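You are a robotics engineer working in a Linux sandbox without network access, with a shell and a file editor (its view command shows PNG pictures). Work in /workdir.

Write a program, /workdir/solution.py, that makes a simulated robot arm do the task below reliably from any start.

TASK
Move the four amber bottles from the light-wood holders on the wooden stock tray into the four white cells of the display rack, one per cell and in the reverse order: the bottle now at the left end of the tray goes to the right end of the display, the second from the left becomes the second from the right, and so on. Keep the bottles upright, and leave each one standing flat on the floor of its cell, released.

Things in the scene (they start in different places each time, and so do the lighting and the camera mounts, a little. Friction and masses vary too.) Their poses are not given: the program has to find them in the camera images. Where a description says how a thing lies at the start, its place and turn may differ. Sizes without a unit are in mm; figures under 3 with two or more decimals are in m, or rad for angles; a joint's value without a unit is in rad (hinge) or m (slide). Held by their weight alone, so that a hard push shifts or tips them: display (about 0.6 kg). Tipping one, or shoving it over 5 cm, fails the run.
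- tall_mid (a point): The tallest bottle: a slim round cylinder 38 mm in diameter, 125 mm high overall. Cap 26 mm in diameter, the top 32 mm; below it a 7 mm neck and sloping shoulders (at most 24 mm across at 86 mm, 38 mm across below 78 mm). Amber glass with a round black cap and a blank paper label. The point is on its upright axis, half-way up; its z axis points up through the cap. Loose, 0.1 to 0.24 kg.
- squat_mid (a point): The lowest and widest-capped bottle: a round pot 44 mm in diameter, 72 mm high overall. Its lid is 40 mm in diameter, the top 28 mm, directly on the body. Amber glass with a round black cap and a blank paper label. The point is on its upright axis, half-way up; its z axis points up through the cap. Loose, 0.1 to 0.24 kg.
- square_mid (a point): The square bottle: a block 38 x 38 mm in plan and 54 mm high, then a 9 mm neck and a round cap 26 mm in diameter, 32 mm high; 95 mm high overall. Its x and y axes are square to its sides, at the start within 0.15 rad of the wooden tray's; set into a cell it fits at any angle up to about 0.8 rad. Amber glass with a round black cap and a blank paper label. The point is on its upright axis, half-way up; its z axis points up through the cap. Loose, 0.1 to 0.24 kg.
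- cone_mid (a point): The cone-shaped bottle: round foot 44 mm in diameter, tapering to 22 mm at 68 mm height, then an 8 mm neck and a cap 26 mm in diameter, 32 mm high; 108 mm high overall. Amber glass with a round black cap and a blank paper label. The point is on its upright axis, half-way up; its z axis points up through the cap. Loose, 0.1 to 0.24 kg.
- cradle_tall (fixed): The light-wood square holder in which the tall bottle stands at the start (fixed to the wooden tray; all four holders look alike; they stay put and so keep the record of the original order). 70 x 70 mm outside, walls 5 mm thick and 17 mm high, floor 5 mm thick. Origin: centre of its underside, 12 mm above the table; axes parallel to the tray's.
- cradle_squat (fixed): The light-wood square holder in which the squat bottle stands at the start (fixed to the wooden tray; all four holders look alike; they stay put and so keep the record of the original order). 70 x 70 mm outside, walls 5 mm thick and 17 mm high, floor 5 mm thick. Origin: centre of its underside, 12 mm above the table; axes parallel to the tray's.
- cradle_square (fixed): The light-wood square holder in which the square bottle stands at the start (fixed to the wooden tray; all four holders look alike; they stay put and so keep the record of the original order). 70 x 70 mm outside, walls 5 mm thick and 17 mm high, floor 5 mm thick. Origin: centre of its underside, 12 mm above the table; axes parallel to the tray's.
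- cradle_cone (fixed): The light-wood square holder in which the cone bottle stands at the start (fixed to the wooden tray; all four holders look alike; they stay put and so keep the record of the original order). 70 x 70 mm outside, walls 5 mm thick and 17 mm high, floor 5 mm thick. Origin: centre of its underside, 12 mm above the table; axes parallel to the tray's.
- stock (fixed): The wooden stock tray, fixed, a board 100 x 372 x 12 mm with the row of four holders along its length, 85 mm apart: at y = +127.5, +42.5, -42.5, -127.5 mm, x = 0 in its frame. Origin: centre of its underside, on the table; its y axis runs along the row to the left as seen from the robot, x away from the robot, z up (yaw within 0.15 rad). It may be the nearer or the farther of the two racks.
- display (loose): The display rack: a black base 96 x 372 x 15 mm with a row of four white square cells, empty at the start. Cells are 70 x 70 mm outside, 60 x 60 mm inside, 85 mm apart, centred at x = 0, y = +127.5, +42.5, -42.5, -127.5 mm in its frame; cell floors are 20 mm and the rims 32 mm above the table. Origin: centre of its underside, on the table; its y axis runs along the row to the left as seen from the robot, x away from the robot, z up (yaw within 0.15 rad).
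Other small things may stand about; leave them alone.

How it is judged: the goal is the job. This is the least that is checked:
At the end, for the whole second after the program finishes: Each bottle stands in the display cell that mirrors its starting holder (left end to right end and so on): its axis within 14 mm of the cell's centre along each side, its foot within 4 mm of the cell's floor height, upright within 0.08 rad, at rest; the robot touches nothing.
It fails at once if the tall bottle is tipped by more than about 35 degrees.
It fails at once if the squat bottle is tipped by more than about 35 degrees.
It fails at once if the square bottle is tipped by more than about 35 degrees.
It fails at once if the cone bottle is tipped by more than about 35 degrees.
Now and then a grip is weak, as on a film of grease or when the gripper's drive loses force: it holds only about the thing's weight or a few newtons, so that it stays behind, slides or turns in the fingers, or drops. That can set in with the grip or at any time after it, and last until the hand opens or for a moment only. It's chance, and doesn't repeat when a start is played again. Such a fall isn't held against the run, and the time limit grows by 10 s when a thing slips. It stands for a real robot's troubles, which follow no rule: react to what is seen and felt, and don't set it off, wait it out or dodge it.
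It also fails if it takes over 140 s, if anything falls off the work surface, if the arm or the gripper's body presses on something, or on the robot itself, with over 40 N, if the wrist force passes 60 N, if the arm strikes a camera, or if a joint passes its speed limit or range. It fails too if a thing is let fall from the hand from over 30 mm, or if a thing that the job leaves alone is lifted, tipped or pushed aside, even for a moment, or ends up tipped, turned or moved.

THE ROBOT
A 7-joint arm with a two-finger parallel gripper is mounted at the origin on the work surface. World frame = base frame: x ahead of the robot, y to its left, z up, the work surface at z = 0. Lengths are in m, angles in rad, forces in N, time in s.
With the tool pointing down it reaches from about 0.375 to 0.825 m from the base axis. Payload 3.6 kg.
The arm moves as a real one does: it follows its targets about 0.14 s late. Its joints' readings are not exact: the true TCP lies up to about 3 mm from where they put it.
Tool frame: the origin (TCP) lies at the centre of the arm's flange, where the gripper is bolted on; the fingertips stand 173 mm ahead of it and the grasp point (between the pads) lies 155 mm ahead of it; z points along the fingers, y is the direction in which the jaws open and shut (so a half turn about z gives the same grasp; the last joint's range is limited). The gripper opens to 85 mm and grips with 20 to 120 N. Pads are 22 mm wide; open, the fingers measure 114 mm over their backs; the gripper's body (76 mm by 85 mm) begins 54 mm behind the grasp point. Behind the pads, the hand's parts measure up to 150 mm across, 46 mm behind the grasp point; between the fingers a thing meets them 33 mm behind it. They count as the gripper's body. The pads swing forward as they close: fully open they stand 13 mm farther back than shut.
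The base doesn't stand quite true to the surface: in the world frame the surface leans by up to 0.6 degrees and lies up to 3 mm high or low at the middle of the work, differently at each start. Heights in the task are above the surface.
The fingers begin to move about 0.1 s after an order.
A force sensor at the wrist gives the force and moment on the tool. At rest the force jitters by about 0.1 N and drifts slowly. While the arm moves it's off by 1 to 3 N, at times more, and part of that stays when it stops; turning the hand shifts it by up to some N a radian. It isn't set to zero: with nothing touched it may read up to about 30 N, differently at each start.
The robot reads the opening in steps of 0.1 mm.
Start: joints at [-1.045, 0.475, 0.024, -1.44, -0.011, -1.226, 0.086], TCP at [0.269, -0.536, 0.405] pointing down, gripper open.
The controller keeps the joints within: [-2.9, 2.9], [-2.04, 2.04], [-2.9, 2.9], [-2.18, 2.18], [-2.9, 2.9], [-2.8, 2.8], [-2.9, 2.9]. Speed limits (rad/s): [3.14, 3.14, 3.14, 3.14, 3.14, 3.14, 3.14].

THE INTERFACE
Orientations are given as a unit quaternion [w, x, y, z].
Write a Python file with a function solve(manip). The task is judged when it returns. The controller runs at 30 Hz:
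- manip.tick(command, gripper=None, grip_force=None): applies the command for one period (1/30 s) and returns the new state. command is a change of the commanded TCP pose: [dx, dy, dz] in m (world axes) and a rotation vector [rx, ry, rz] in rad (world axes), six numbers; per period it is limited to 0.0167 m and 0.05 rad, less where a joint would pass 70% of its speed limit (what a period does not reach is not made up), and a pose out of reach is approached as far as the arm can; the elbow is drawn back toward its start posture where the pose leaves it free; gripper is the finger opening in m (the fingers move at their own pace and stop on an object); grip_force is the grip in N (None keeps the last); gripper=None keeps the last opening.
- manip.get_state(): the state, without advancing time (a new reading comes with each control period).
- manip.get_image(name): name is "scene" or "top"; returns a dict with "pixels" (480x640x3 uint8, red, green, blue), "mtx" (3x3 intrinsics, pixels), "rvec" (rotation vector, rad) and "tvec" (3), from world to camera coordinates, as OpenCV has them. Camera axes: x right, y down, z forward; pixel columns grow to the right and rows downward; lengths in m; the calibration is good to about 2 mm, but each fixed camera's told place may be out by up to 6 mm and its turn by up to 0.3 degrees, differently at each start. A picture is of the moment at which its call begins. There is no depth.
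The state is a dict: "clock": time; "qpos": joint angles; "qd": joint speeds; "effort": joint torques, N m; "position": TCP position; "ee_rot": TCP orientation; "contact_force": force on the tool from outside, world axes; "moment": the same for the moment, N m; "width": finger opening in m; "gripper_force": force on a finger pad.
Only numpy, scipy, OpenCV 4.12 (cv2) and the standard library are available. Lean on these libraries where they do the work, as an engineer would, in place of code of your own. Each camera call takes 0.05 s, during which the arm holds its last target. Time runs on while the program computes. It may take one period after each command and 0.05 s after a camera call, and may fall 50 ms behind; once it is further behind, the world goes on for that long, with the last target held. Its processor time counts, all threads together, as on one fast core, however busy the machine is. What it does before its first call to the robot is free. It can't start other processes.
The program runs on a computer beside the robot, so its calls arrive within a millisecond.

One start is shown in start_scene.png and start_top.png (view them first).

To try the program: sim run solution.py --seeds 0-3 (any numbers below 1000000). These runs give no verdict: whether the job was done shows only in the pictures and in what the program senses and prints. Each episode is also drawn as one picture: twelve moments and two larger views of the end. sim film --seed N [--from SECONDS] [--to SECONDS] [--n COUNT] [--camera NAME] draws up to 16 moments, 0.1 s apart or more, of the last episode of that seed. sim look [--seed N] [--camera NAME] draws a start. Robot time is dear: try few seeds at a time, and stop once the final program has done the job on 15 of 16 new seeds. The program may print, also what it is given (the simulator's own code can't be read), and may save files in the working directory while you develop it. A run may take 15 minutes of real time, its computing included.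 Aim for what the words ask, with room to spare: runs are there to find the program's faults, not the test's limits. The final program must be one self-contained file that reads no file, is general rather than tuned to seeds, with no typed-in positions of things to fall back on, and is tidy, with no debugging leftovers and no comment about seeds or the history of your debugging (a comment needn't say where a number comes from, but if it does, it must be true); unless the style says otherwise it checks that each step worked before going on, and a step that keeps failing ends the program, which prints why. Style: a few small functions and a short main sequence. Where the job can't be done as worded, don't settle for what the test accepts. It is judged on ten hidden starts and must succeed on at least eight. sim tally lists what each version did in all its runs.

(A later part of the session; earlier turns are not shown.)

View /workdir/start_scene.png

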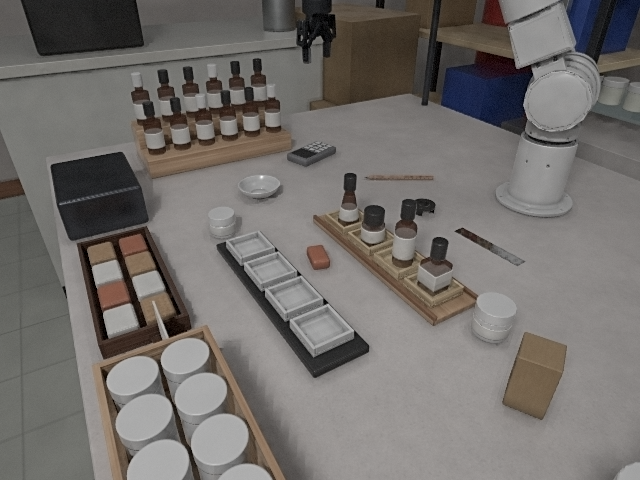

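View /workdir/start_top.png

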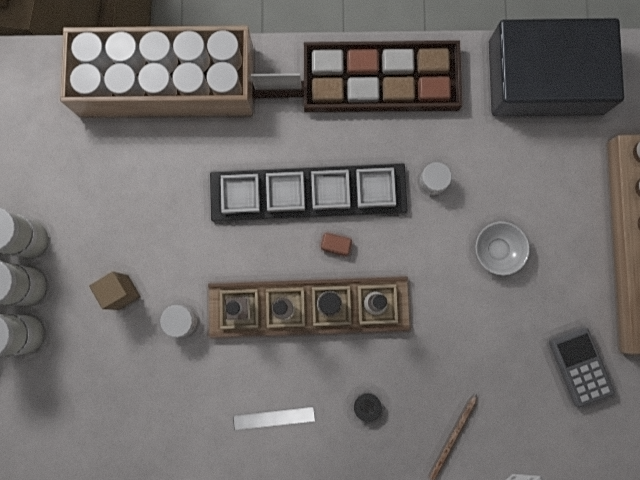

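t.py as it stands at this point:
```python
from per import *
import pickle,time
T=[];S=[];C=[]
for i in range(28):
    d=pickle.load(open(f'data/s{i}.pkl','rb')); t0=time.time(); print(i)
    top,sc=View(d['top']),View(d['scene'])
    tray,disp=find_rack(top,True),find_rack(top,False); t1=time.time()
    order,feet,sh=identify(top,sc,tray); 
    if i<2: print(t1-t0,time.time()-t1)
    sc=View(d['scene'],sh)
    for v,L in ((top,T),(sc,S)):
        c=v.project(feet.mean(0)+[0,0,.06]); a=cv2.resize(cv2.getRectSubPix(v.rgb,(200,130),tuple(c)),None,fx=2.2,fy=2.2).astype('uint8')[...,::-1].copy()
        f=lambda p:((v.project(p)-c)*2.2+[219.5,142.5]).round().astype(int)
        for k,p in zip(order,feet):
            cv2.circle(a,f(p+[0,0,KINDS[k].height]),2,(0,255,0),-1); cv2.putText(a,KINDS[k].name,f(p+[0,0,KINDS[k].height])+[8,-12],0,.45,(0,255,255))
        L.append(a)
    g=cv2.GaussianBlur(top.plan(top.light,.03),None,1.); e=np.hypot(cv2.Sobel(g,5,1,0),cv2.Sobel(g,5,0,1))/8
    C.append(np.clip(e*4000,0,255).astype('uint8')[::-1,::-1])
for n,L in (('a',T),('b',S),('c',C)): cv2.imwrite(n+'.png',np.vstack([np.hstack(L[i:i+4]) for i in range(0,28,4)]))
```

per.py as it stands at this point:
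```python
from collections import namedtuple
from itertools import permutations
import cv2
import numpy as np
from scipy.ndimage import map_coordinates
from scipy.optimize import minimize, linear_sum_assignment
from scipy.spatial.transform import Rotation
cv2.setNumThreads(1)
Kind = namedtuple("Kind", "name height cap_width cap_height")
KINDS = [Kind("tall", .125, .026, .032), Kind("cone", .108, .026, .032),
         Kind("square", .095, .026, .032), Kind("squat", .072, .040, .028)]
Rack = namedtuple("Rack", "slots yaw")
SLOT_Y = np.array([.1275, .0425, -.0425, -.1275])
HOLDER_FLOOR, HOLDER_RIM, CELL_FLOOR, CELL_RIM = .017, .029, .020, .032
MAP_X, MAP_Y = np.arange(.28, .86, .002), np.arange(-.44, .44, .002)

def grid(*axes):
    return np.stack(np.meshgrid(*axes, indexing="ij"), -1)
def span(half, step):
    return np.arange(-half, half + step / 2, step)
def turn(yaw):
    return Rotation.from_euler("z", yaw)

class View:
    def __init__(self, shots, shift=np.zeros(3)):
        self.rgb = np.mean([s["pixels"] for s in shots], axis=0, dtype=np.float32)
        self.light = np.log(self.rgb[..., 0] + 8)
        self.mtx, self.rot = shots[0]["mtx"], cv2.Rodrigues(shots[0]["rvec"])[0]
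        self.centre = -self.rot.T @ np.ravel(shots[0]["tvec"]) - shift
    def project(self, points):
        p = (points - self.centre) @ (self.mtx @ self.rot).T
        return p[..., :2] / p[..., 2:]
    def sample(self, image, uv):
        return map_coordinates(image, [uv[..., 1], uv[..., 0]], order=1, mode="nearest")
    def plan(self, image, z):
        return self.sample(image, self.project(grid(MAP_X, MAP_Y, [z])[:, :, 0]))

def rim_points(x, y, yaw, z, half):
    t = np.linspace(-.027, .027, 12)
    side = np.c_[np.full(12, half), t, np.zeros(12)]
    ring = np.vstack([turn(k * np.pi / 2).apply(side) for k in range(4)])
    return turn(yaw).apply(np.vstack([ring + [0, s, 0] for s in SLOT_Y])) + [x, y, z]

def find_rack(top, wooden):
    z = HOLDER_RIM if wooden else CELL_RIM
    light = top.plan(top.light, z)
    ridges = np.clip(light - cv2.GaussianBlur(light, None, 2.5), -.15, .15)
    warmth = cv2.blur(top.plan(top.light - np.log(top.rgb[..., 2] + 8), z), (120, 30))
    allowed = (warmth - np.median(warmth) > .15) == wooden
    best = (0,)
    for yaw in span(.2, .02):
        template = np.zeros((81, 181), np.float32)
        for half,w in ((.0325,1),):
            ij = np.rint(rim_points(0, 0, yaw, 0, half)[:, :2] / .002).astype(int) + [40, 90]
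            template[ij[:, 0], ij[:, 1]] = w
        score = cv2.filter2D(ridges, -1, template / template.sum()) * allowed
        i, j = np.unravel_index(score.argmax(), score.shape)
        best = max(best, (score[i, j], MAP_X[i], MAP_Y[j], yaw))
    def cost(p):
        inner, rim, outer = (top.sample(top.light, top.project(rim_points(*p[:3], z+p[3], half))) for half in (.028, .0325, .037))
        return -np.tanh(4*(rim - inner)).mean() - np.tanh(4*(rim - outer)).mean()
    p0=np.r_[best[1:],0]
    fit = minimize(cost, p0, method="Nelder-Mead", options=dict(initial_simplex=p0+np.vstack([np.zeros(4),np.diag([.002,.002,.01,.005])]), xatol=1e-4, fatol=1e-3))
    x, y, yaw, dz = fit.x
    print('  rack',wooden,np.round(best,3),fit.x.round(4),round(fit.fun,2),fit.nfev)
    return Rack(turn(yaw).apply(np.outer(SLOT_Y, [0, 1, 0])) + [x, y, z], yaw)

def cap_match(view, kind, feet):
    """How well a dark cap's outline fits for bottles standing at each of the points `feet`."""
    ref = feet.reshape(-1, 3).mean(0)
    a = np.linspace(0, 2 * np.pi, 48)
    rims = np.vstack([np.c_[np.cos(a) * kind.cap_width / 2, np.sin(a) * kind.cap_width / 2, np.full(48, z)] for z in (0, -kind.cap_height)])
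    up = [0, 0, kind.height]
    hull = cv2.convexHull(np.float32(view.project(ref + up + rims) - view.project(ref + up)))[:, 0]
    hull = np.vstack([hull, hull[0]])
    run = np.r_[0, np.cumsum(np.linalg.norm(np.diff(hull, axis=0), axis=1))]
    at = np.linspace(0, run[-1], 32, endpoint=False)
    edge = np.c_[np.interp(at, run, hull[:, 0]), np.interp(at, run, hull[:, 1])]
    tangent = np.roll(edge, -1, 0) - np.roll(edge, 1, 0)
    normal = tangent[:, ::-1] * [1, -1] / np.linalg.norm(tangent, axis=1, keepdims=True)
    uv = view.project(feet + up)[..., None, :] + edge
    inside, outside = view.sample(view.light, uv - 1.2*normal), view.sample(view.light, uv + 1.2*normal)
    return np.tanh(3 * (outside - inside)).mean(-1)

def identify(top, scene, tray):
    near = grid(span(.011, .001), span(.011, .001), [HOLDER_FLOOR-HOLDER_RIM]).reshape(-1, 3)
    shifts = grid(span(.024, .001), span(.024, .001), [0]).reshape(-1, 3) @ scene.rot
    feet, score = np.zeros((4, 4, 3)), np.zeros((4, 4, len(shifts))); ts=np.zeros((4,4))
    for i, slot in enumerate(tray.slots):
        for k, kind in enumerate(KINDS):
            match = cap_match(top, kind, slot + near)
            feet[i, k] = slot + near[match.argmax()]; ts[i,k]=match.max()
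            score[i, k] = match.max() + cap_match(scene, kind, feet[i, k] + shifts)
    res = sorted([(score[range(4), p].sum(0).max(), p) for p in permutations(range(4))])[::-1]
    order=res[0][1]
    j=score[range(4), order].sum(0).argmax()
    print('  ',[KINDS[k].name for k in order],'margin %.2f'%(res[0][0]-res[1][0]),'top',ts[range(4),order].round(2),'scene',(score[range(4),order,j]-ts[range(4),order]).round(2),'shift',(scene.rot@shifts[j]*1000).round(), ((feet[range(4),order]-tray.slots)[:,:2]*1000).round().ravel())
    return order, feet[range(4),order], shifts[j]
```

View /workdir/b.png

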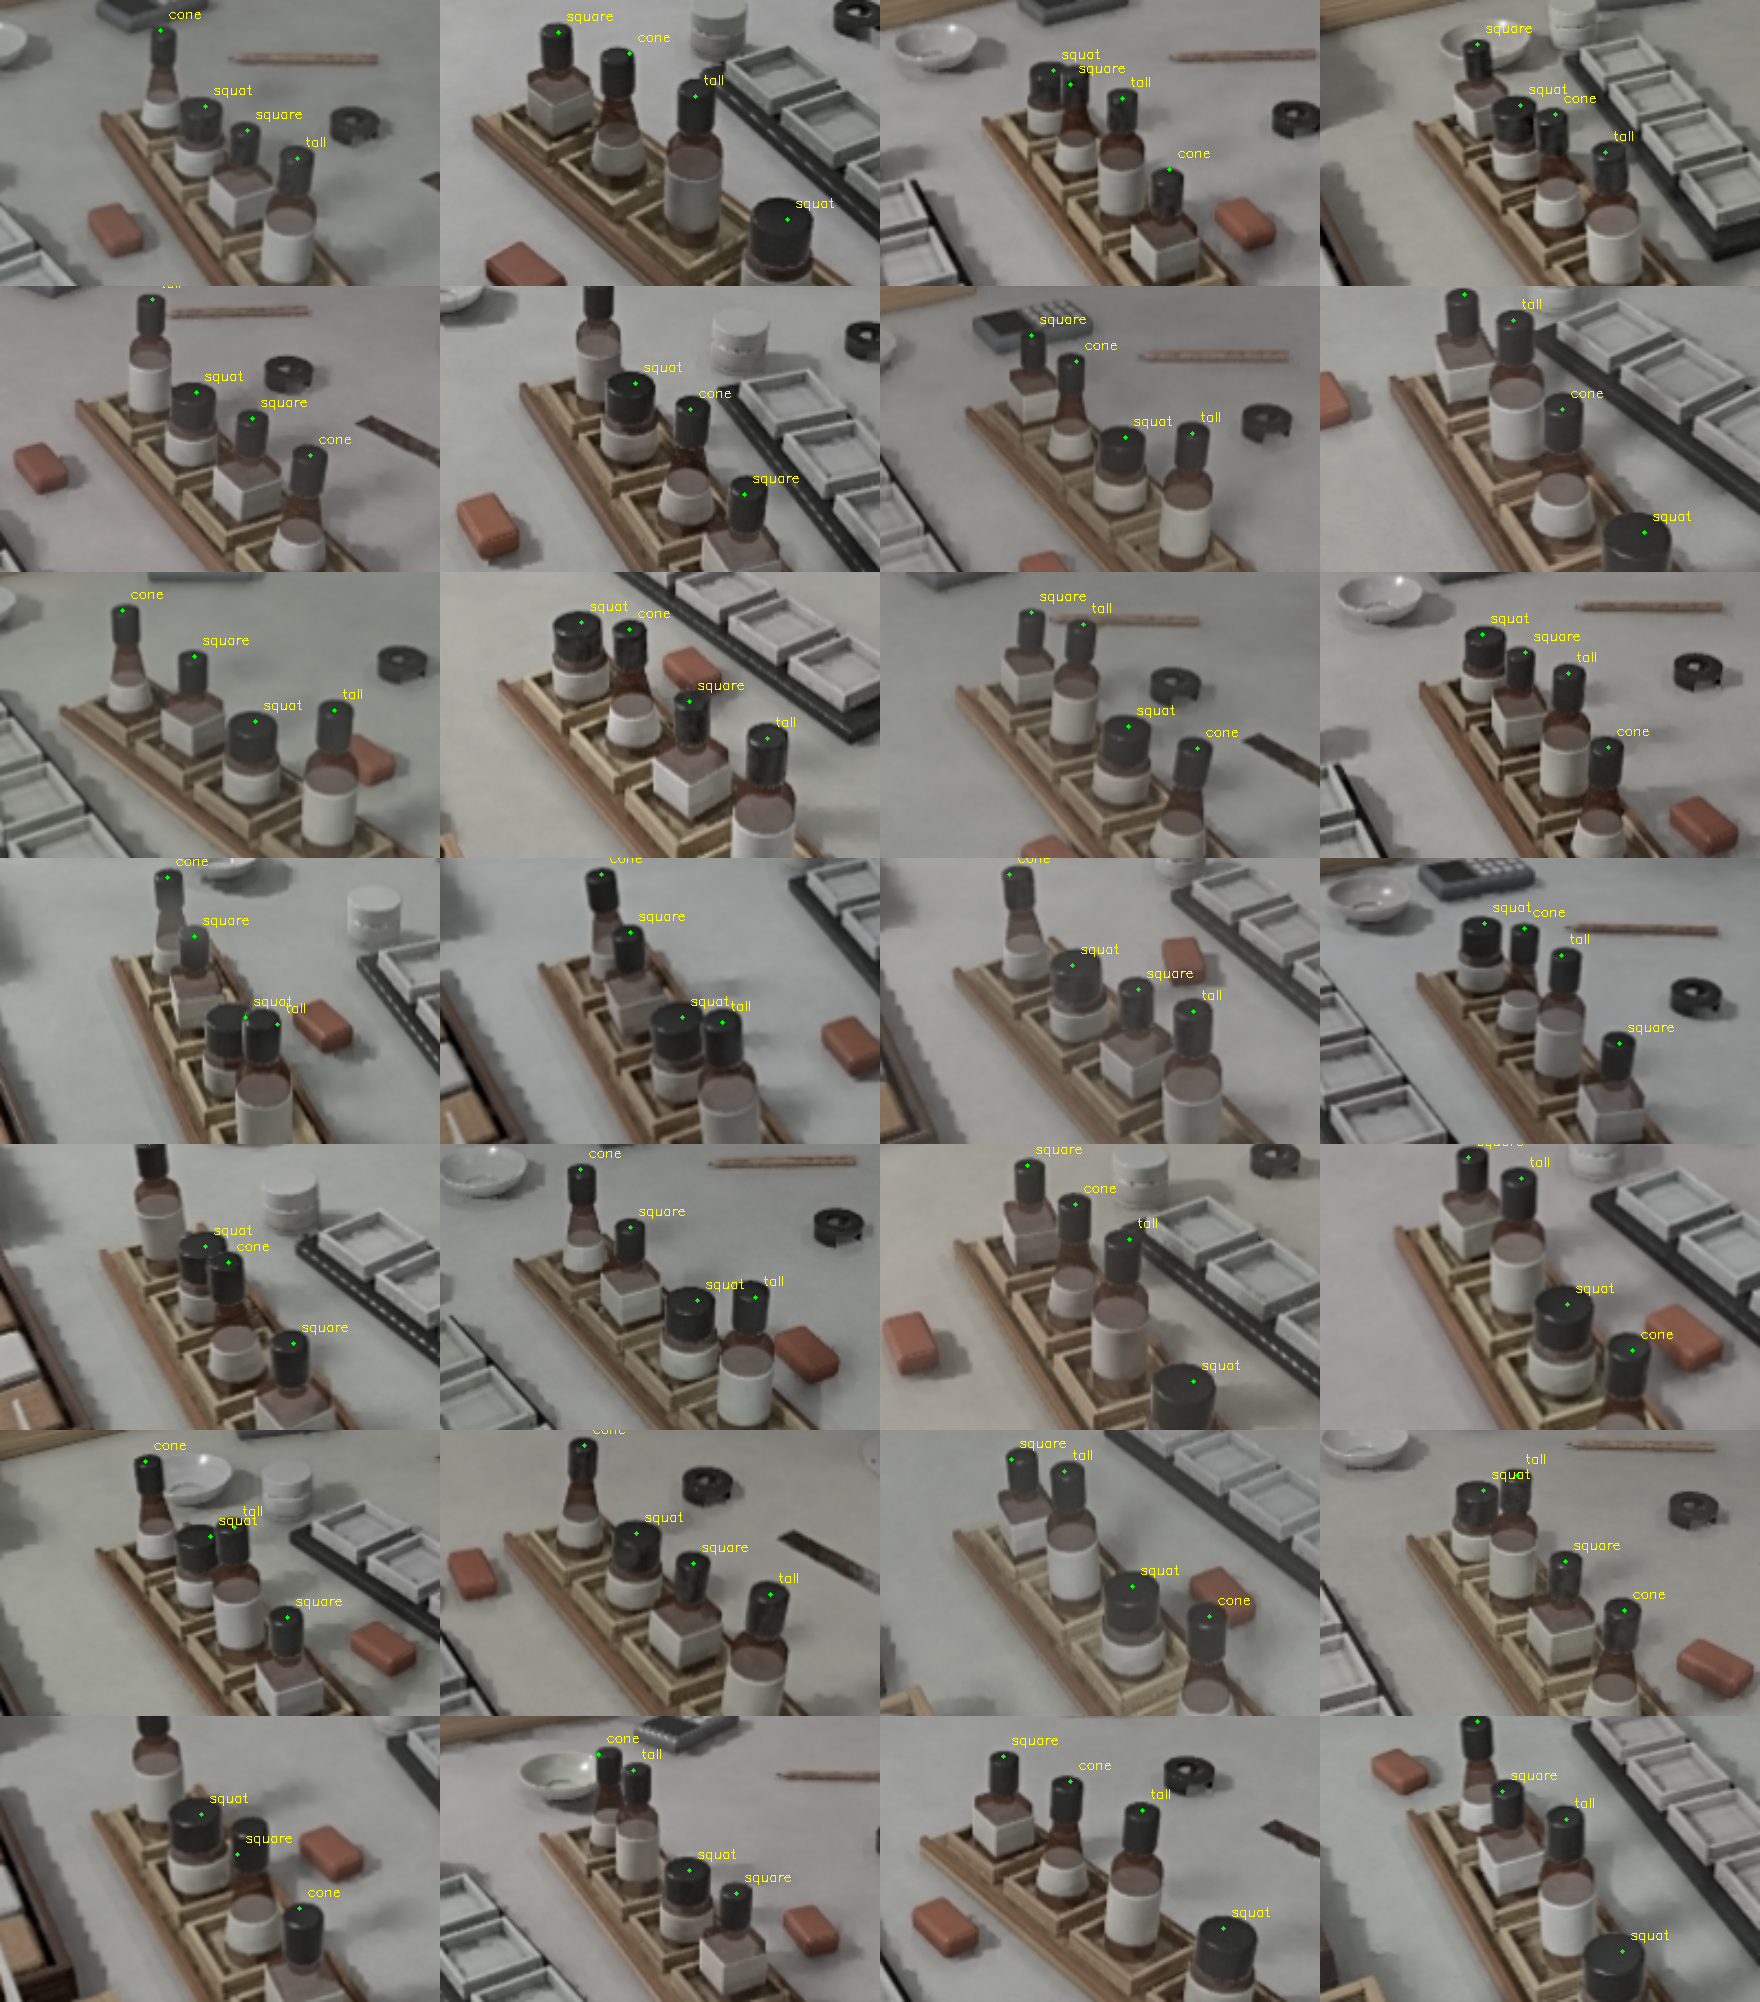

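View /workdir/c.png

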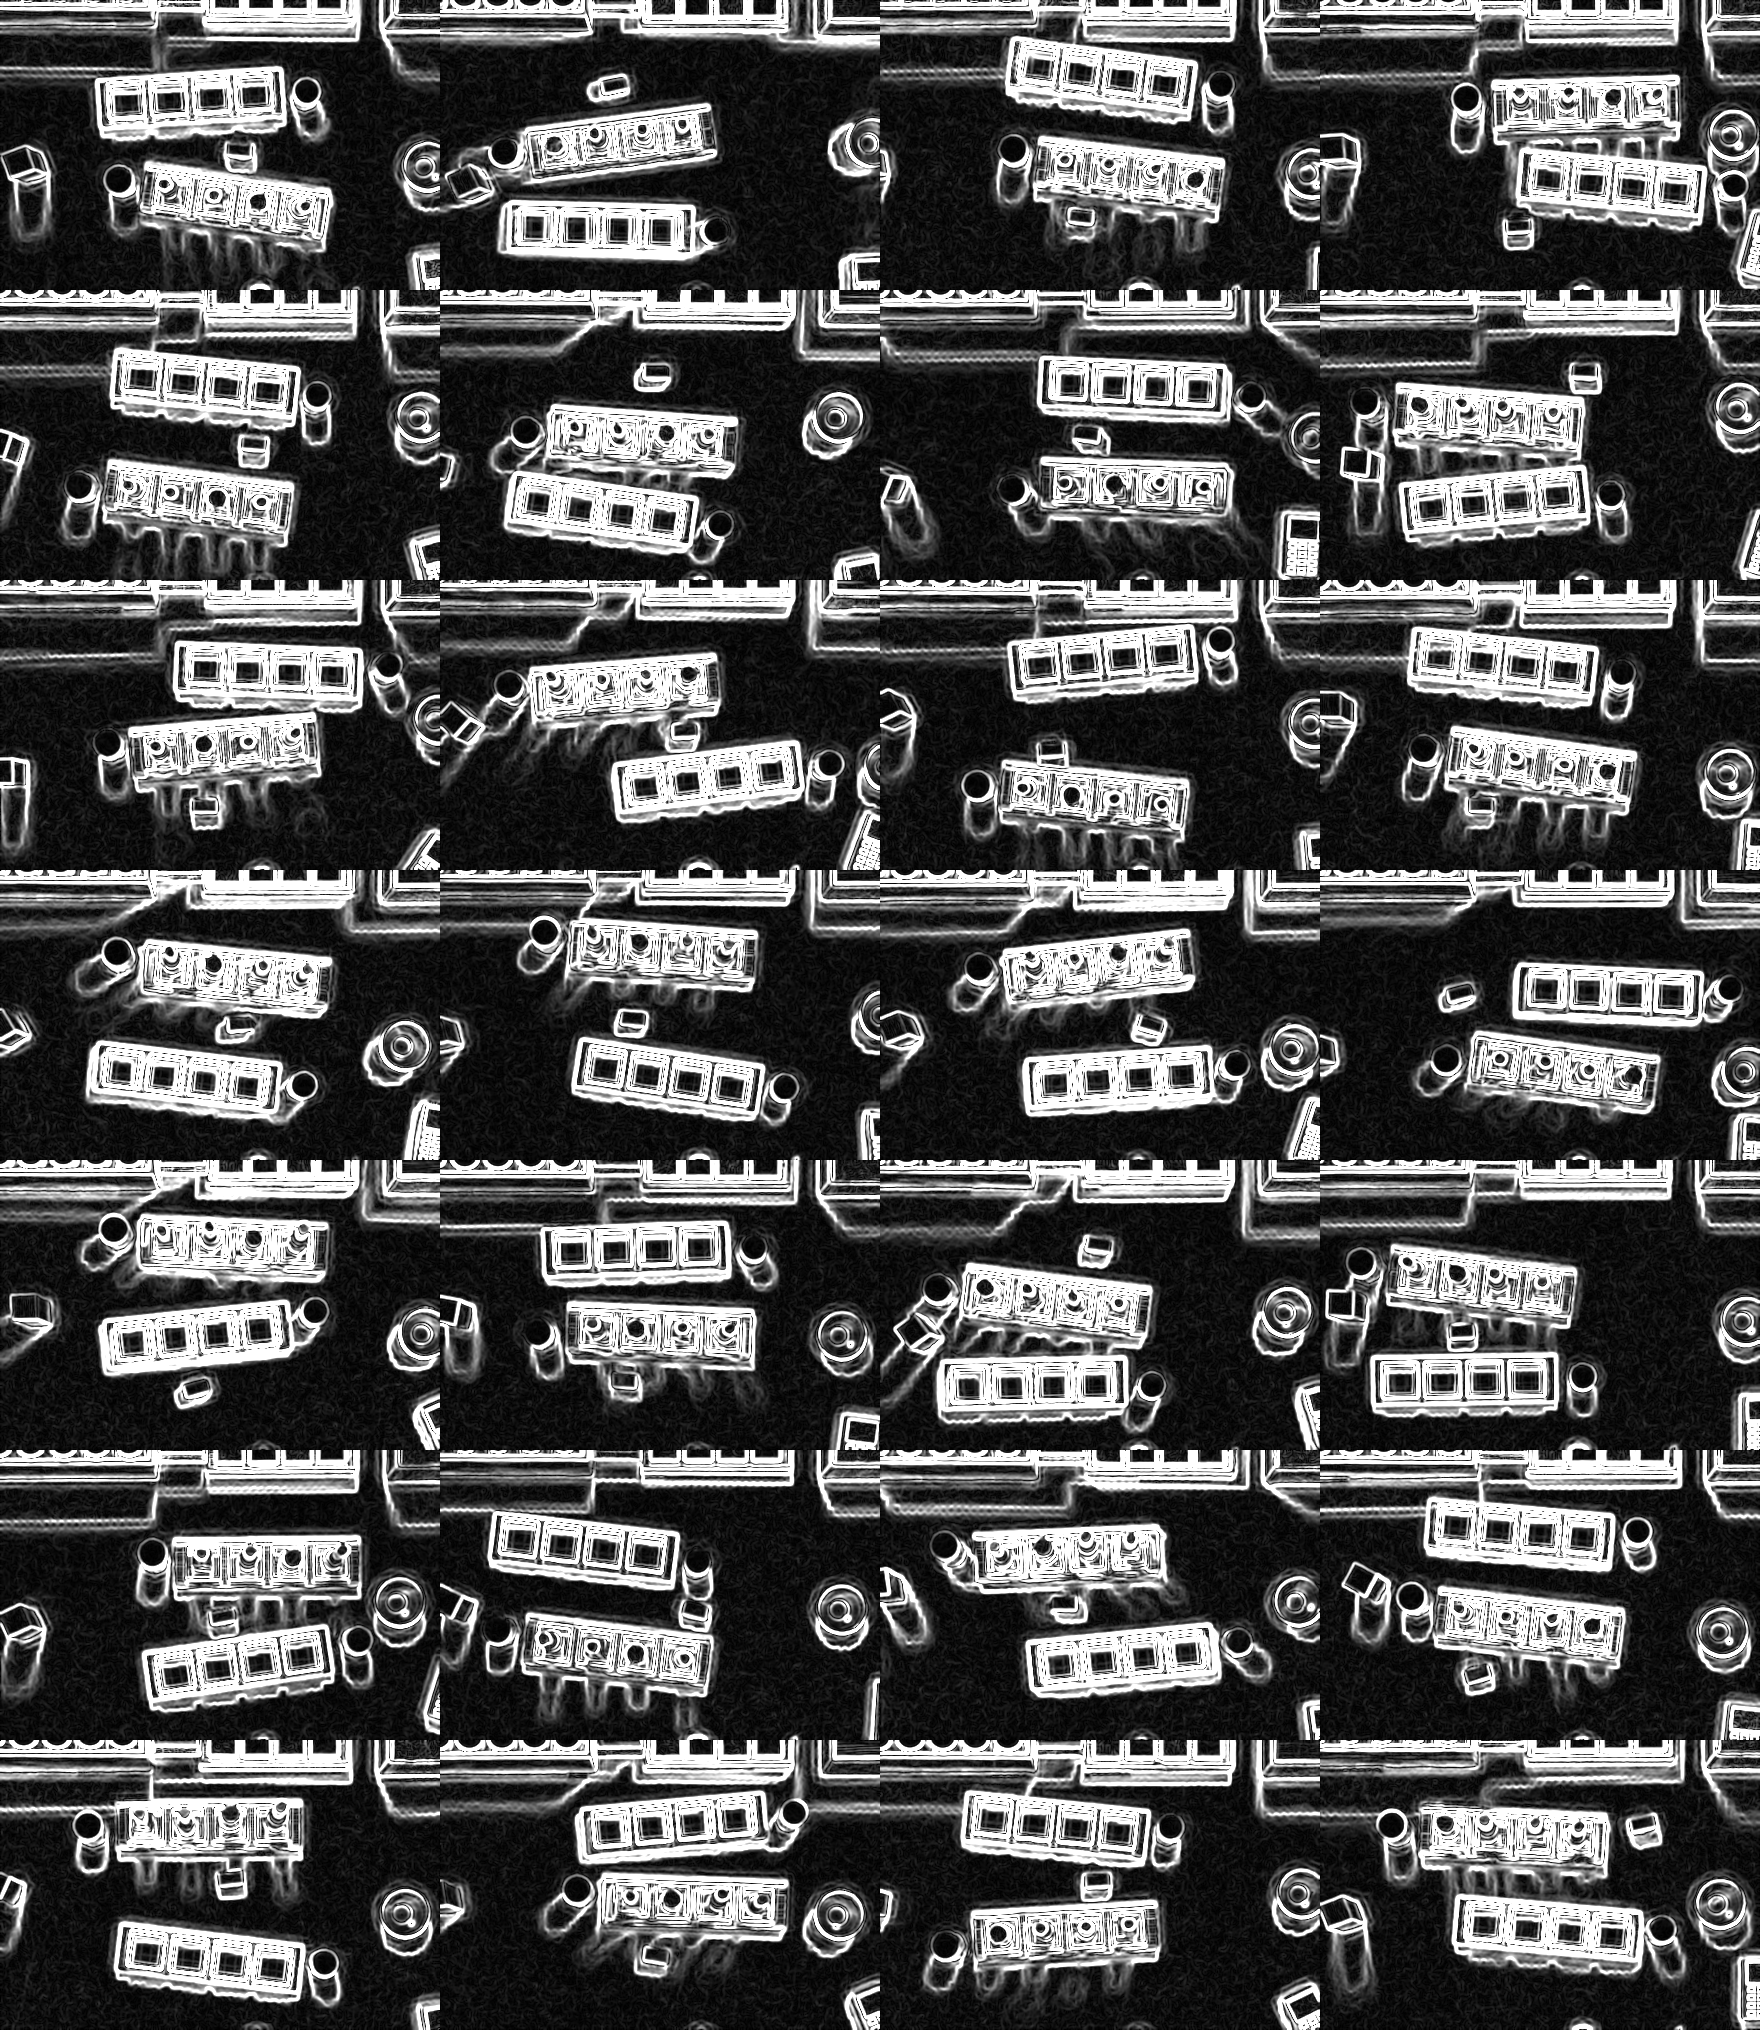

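```bash
cd /workdir; python3 - <<'E'
s=open('per.py').read()
s=s.replace("        self.mtx, self.rot =","""        warmth = cv2.GaussianBlur(self.rgb[..., 0] - self.rgb[..., 2], None, .7)
        tone = self.rgb[..., 0] + 2 * np.maximum(warmth, 0)
        self.tone = np.log((tone + 8) / np.median(tone))
        self.mtx, self.rot =""")
a=s.index("    uv = view.project(feet + up)")
s=s[:a]+'''    uv = view.project(feet + up)[..., None, :]
    inside, outside, core = (view.sample(view.tone, uv + ring) for ring in (edge - 1.2*normal, edge + 1.2*normal, (edge+edge.mean(0))/2))
    return np.tanh(3 * (outside - inside)).mean(-1) - np.clip(np.concatenate([core,inside],-1) + .6, 0, 1).mean(-1)*2

def identify(top, scene, tray):
    near = grid(span(.012, .001), span(.012, .001), [HOLDER_FLOOR-HOLDER_RIM])[:, :, 0]
    wide = grid(span(.040, .001), span(.040, .001), [HOLDER_FLOOR-HOLDER_RIM])[:, :, 0]
    score=[];arg=[]
    for slot in tray.slots:
        for kind in KINDS:
            both = np.lib.stride_tricks.sliding_window_view(cap_match(scene, kind, slot + wide), near.shape[:2]) + cap_match(top, kind, slot + near)
            both=both.reshape(57*57,-1)
            score.append(both.max(1)); arg.append(both.argmax(1))
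    score=np.reshape(score,(4,4,-1)); arg=np.reshape(arg,(4,4,-1))
    shifts=grid(span(.028, .001), span(.028, .001), [0]).reshape(-1,3)
    res = sorted([(score[range(4), p].sum(0).max(), p) for p in permutations(range(4))])[::-1]
    order=res[0][1]
    j=score[range(4), order].sum(0).argmax()
    off=near.reshape(-1,3)[arg[range(4),order,j]]
    feet=tray.slots+off
    print('  ',[KINDS[k].name for k in order],'margin %.2f'%(res[0][0]-res[1][0]),'top',np.round([cap_match(top,KINDS[k],f) for k,f in zip(order,feet)],2),'all',(score[range(4),order,j]).round(2),'shift',(shifts[j]*1000).round(), (off[:,:2]*1000).round().ravel())
    return order, feet, shifts[j]
'''
s=s.replace("    print('  rack'","    #print('  rack'")
open('per.py','w').write(s)
E
python3 t.py | paste -sd' ' | sed 's/\] \([0-9]\+\)  /]\n\1/g'
```

View /workdir/a.png

```text
0    ['tall', 'square', 'squat', 'cone'] margin 1.20 top [0.62 0.8  0.8  0.39] all [1.3  1.34 1.42 1.16] shift [-14. -10.   0.] [ 5.  3.  0. -2.  1. -3.  4. -5.] 0.45010828971862793 0.5485754013061523 1    ['squat', 'tall', 'cone', 'square'] margin 1.26 top [0.71 0.25 0.28 0.35] all [1.05 0.96 0.98 1.07] shift [13.  0.  0.] [-2. -5. -1. -2. -3. -4. -2.  6.] 0.399381160736084 0.6321933269500732 2    ['square', 'tall', 'cone', 'squat'] margin 0.58 top [0.47 0.58 0.55 0.7 ] all [1.01 1.36 0.95 1.25] shift [-2. 16.  0.] [ 4. -2.  3.  1.  6. -7. -4.  7.]
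3  ['tall', 'cone', 'squat', 'square'] margin 1.32 top [0.42 0.32 0.72 0.54] all [1.04 0.7  0.98 1.39] shift [ 2. 12.  0.] [-1.  3.  0. -3. -6. -3. -3.  1.]
4  ['cone', 'square', 'squat', 'tall'] margin 1.29 top [0.51 0.72 0.74 0.75] all [1.16 1.42 1.34 1.56] shift [-5. -9.  0.] [ 0.  0. -1.  6.  0.  1.  1.  4.]
5  ['square', 'cone', 'squat', 'tall'] margin 0.57 top [0.41 0.38 0.8  0.56] all [0.96 1.03 1.1  1.47] shift [3. 0. 0.] [-4. -2. -3.  2. -1. -3. -2.  2.]
6  ['tall', 'squat', 'cone', 'square'] margin 1.08 top [0.38 0.66 0.26 0.37] all [1.05 1.26 1.11 1.04] shift [ 2. -2.  0.] [-1.  6.  0. -3.  5. -3. -1. -5.]
7  ['squat', 'cone', 'tall', 'square'] margin 1.53 top [0.78 0.31 0.41 0.5 ] all [0.97 0.81 0.97 1.2 ] shift [-2.  3.  0.] [-2. -3.  4. -4.  1.  4.  2. -3.]
8  ['tall', 'squat', 'square', 'cone'] margin 1.67 top [0.52 0.75 0.51 0.48] all [1.13 1.38 1.29 1.29] shift [5. 5. 0.] [ 0. -1.  0. -3. -4. -2.  3. -5.]
9  ['tall', 'square', 'cone', 'squat'] margin 1.15 top [0.36 0.47 0.32 0.62] all [0.97 0.89 0.96 1.13] shift [-6.  6.  0.] [ 2.  2. -4. -4. -4.  0. -4.  2.]
10  ['cone', 'squat', 'tall', 'square'] margin 1.39 top [0.26 0.64 0.68 0.48] all [0.92 1.12 1.32 1.17] shift [-1.  2.  0.] [ 0.  3. -5. -3. -2.  0. -3. -5.]
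11  ['cone', 'tall', 'square', 'squat'] margin 1.47 top [0.64 0.5  0.46 0.7 ] all [1.3  1.37 1.06 1.42] shift [10.  3.  0.] [ 5.  1. -4.  4. -3. -1. -3. -2.]
12  ['tall', 'squat', 'square', 'cone'] margin 1.27 top [0.27 0.67 0.33 0.1 ] all [0.71 1.06 0.62 0.63] shift [0. 2. 0.] [ 3.  2. -2.  4.  1. -4.  0. -4.]
13  ['tall', 'squat', 'square', 'cone'] margin 1.37 top [0.36 0.63 0.25 0.14] all [0.76 0.86 0.92 0.98] shift [-8.  0.  0.] [-4.  2. -6.  2.  1. -4. -4.  4.]
14  ['tall', 'square', 'squat', 'cone'] margin 1.43 top [0.47 0.61 0.6  0.24] all [0.95 1.11 0.77 0.89] shift [4. 4. 0.] [ 6. -2. -1.  3. -1.  6.  2. -2.]
15  ['square', 'tall', 'cone', 'squat'] margin 1.13 top [0.44 0.41 0.51 0.5 ] all [1.17 1.15 1.35 1.25] shift [ 8. 10.  0.] [-3. -2. -1. -3. -3.  1. -1. -1.]
16  ['square', 'cone', 'squat', 'tall'] margin 0.97 top [0.44 0.42 0.63 0.29] all [0.99 0.77 1.14 1.1 ] shift [ 7. 18.  0.] [-2.  6.  5.  3. -6.  3.  3.  0.]
17  ['tall', 'squat', 'square', 'cone'] margin 1.44 top [0.35 0.49 0.39 0.59] all [1.05 1.12 1.23 1.32] shift [ 7. -5.  0.] [ 3. -3.  2.  4.  5.  0.  5. -4.]
18  ['squat', 'tall', 'cone', 'square'] margin 1.14 top [0.54 0.46 0.4  0.42] all [0.85 0.82 0.9  1.08] shift [3. 6. 0.] [-4.  2. -3.  1. -5.  3. -5.  2.]
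19  ['cone', 'squat', 'tall', 'square'] margin 1.03 top [0.18 0.55 0.33 0.35] all [0.45 0.83 1.06 1.06] shift [-4. -2.  0.] [ 2. -2. -3. -5. -2.  3. -1.  1.]
20  ['square', 'tall', 'squat', 'cone'] margin 1.33 top [0.41 0.35 0.71 0.11] all [0.9  0.77 1.17 0.87] shift [-3. -1.  0.] [ 2.  2.  4. -2. -6. -1.  3. -3.]
21  ['tall', 'square', 'squat', 'cone'] margin 1.04 top [0.27 0.52 0.78 0.64] all [0.99 1.17 1.39 1.43] shift [ -9. -11.   0.] [ 1.  1. -1. -1. -5.  2. -3. -5.]
22  ['cone', 'squat', 'tall', 'square'] margin 1.01 top [0.16 0.75 0.53 0.48] all [0.46 0.96 1.16 1.21] shift [ 0. 14.  0.] [-2. -1. -1. -3.  4.  0.  3.  2.]
23  ['cone', 'square', 'tall', 'squat'] margin 1.12 top [0.71 0.45 0.58 0.54] all [1.28 1.06 1.23 1.21] shift [-8.  5.  0.] [ 5.  2.  2. -2.  4. -3.  6.  2.]
24  ['square', 'cone', 'squat', 'tall'] margin 1.00 top [0.35 0.1  0.61 0.4 ] all [0.79 0.77 1.11 1.15] shift [ 7. -4.  0.] [-4.  3. -7.  1.  1. -1.  0. -6.]
25  ['square', 'squat', 'tall', 'cone'] margin 1.15 top [0.38 0.58 0.12 0.07] all [1.12 1.32 0.74 0.76] shift [4. 2. 0.] [-6. -3. -6.  3. -2. -2. -6.  7.]
26  ['squat', 'tall', 'cone', 'square'] margin 1.71 top [0.65 0.43 0.62 0.51] all [1.19 1.23 1.48 1.36] shift [16. 13.  0.] [-2. -3.  2. -2.  0.  0.  1.  5.]
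27  ['squat', 'tall', 'square', 'cone'] margin 1.51 top [0.66 0.41 0.43 0.52] all [0.89 1.11 1.15 1.34] shift [-3.  6.  0.] [-4. -4. -4.  3.  4. -3. -2.  0.]
```

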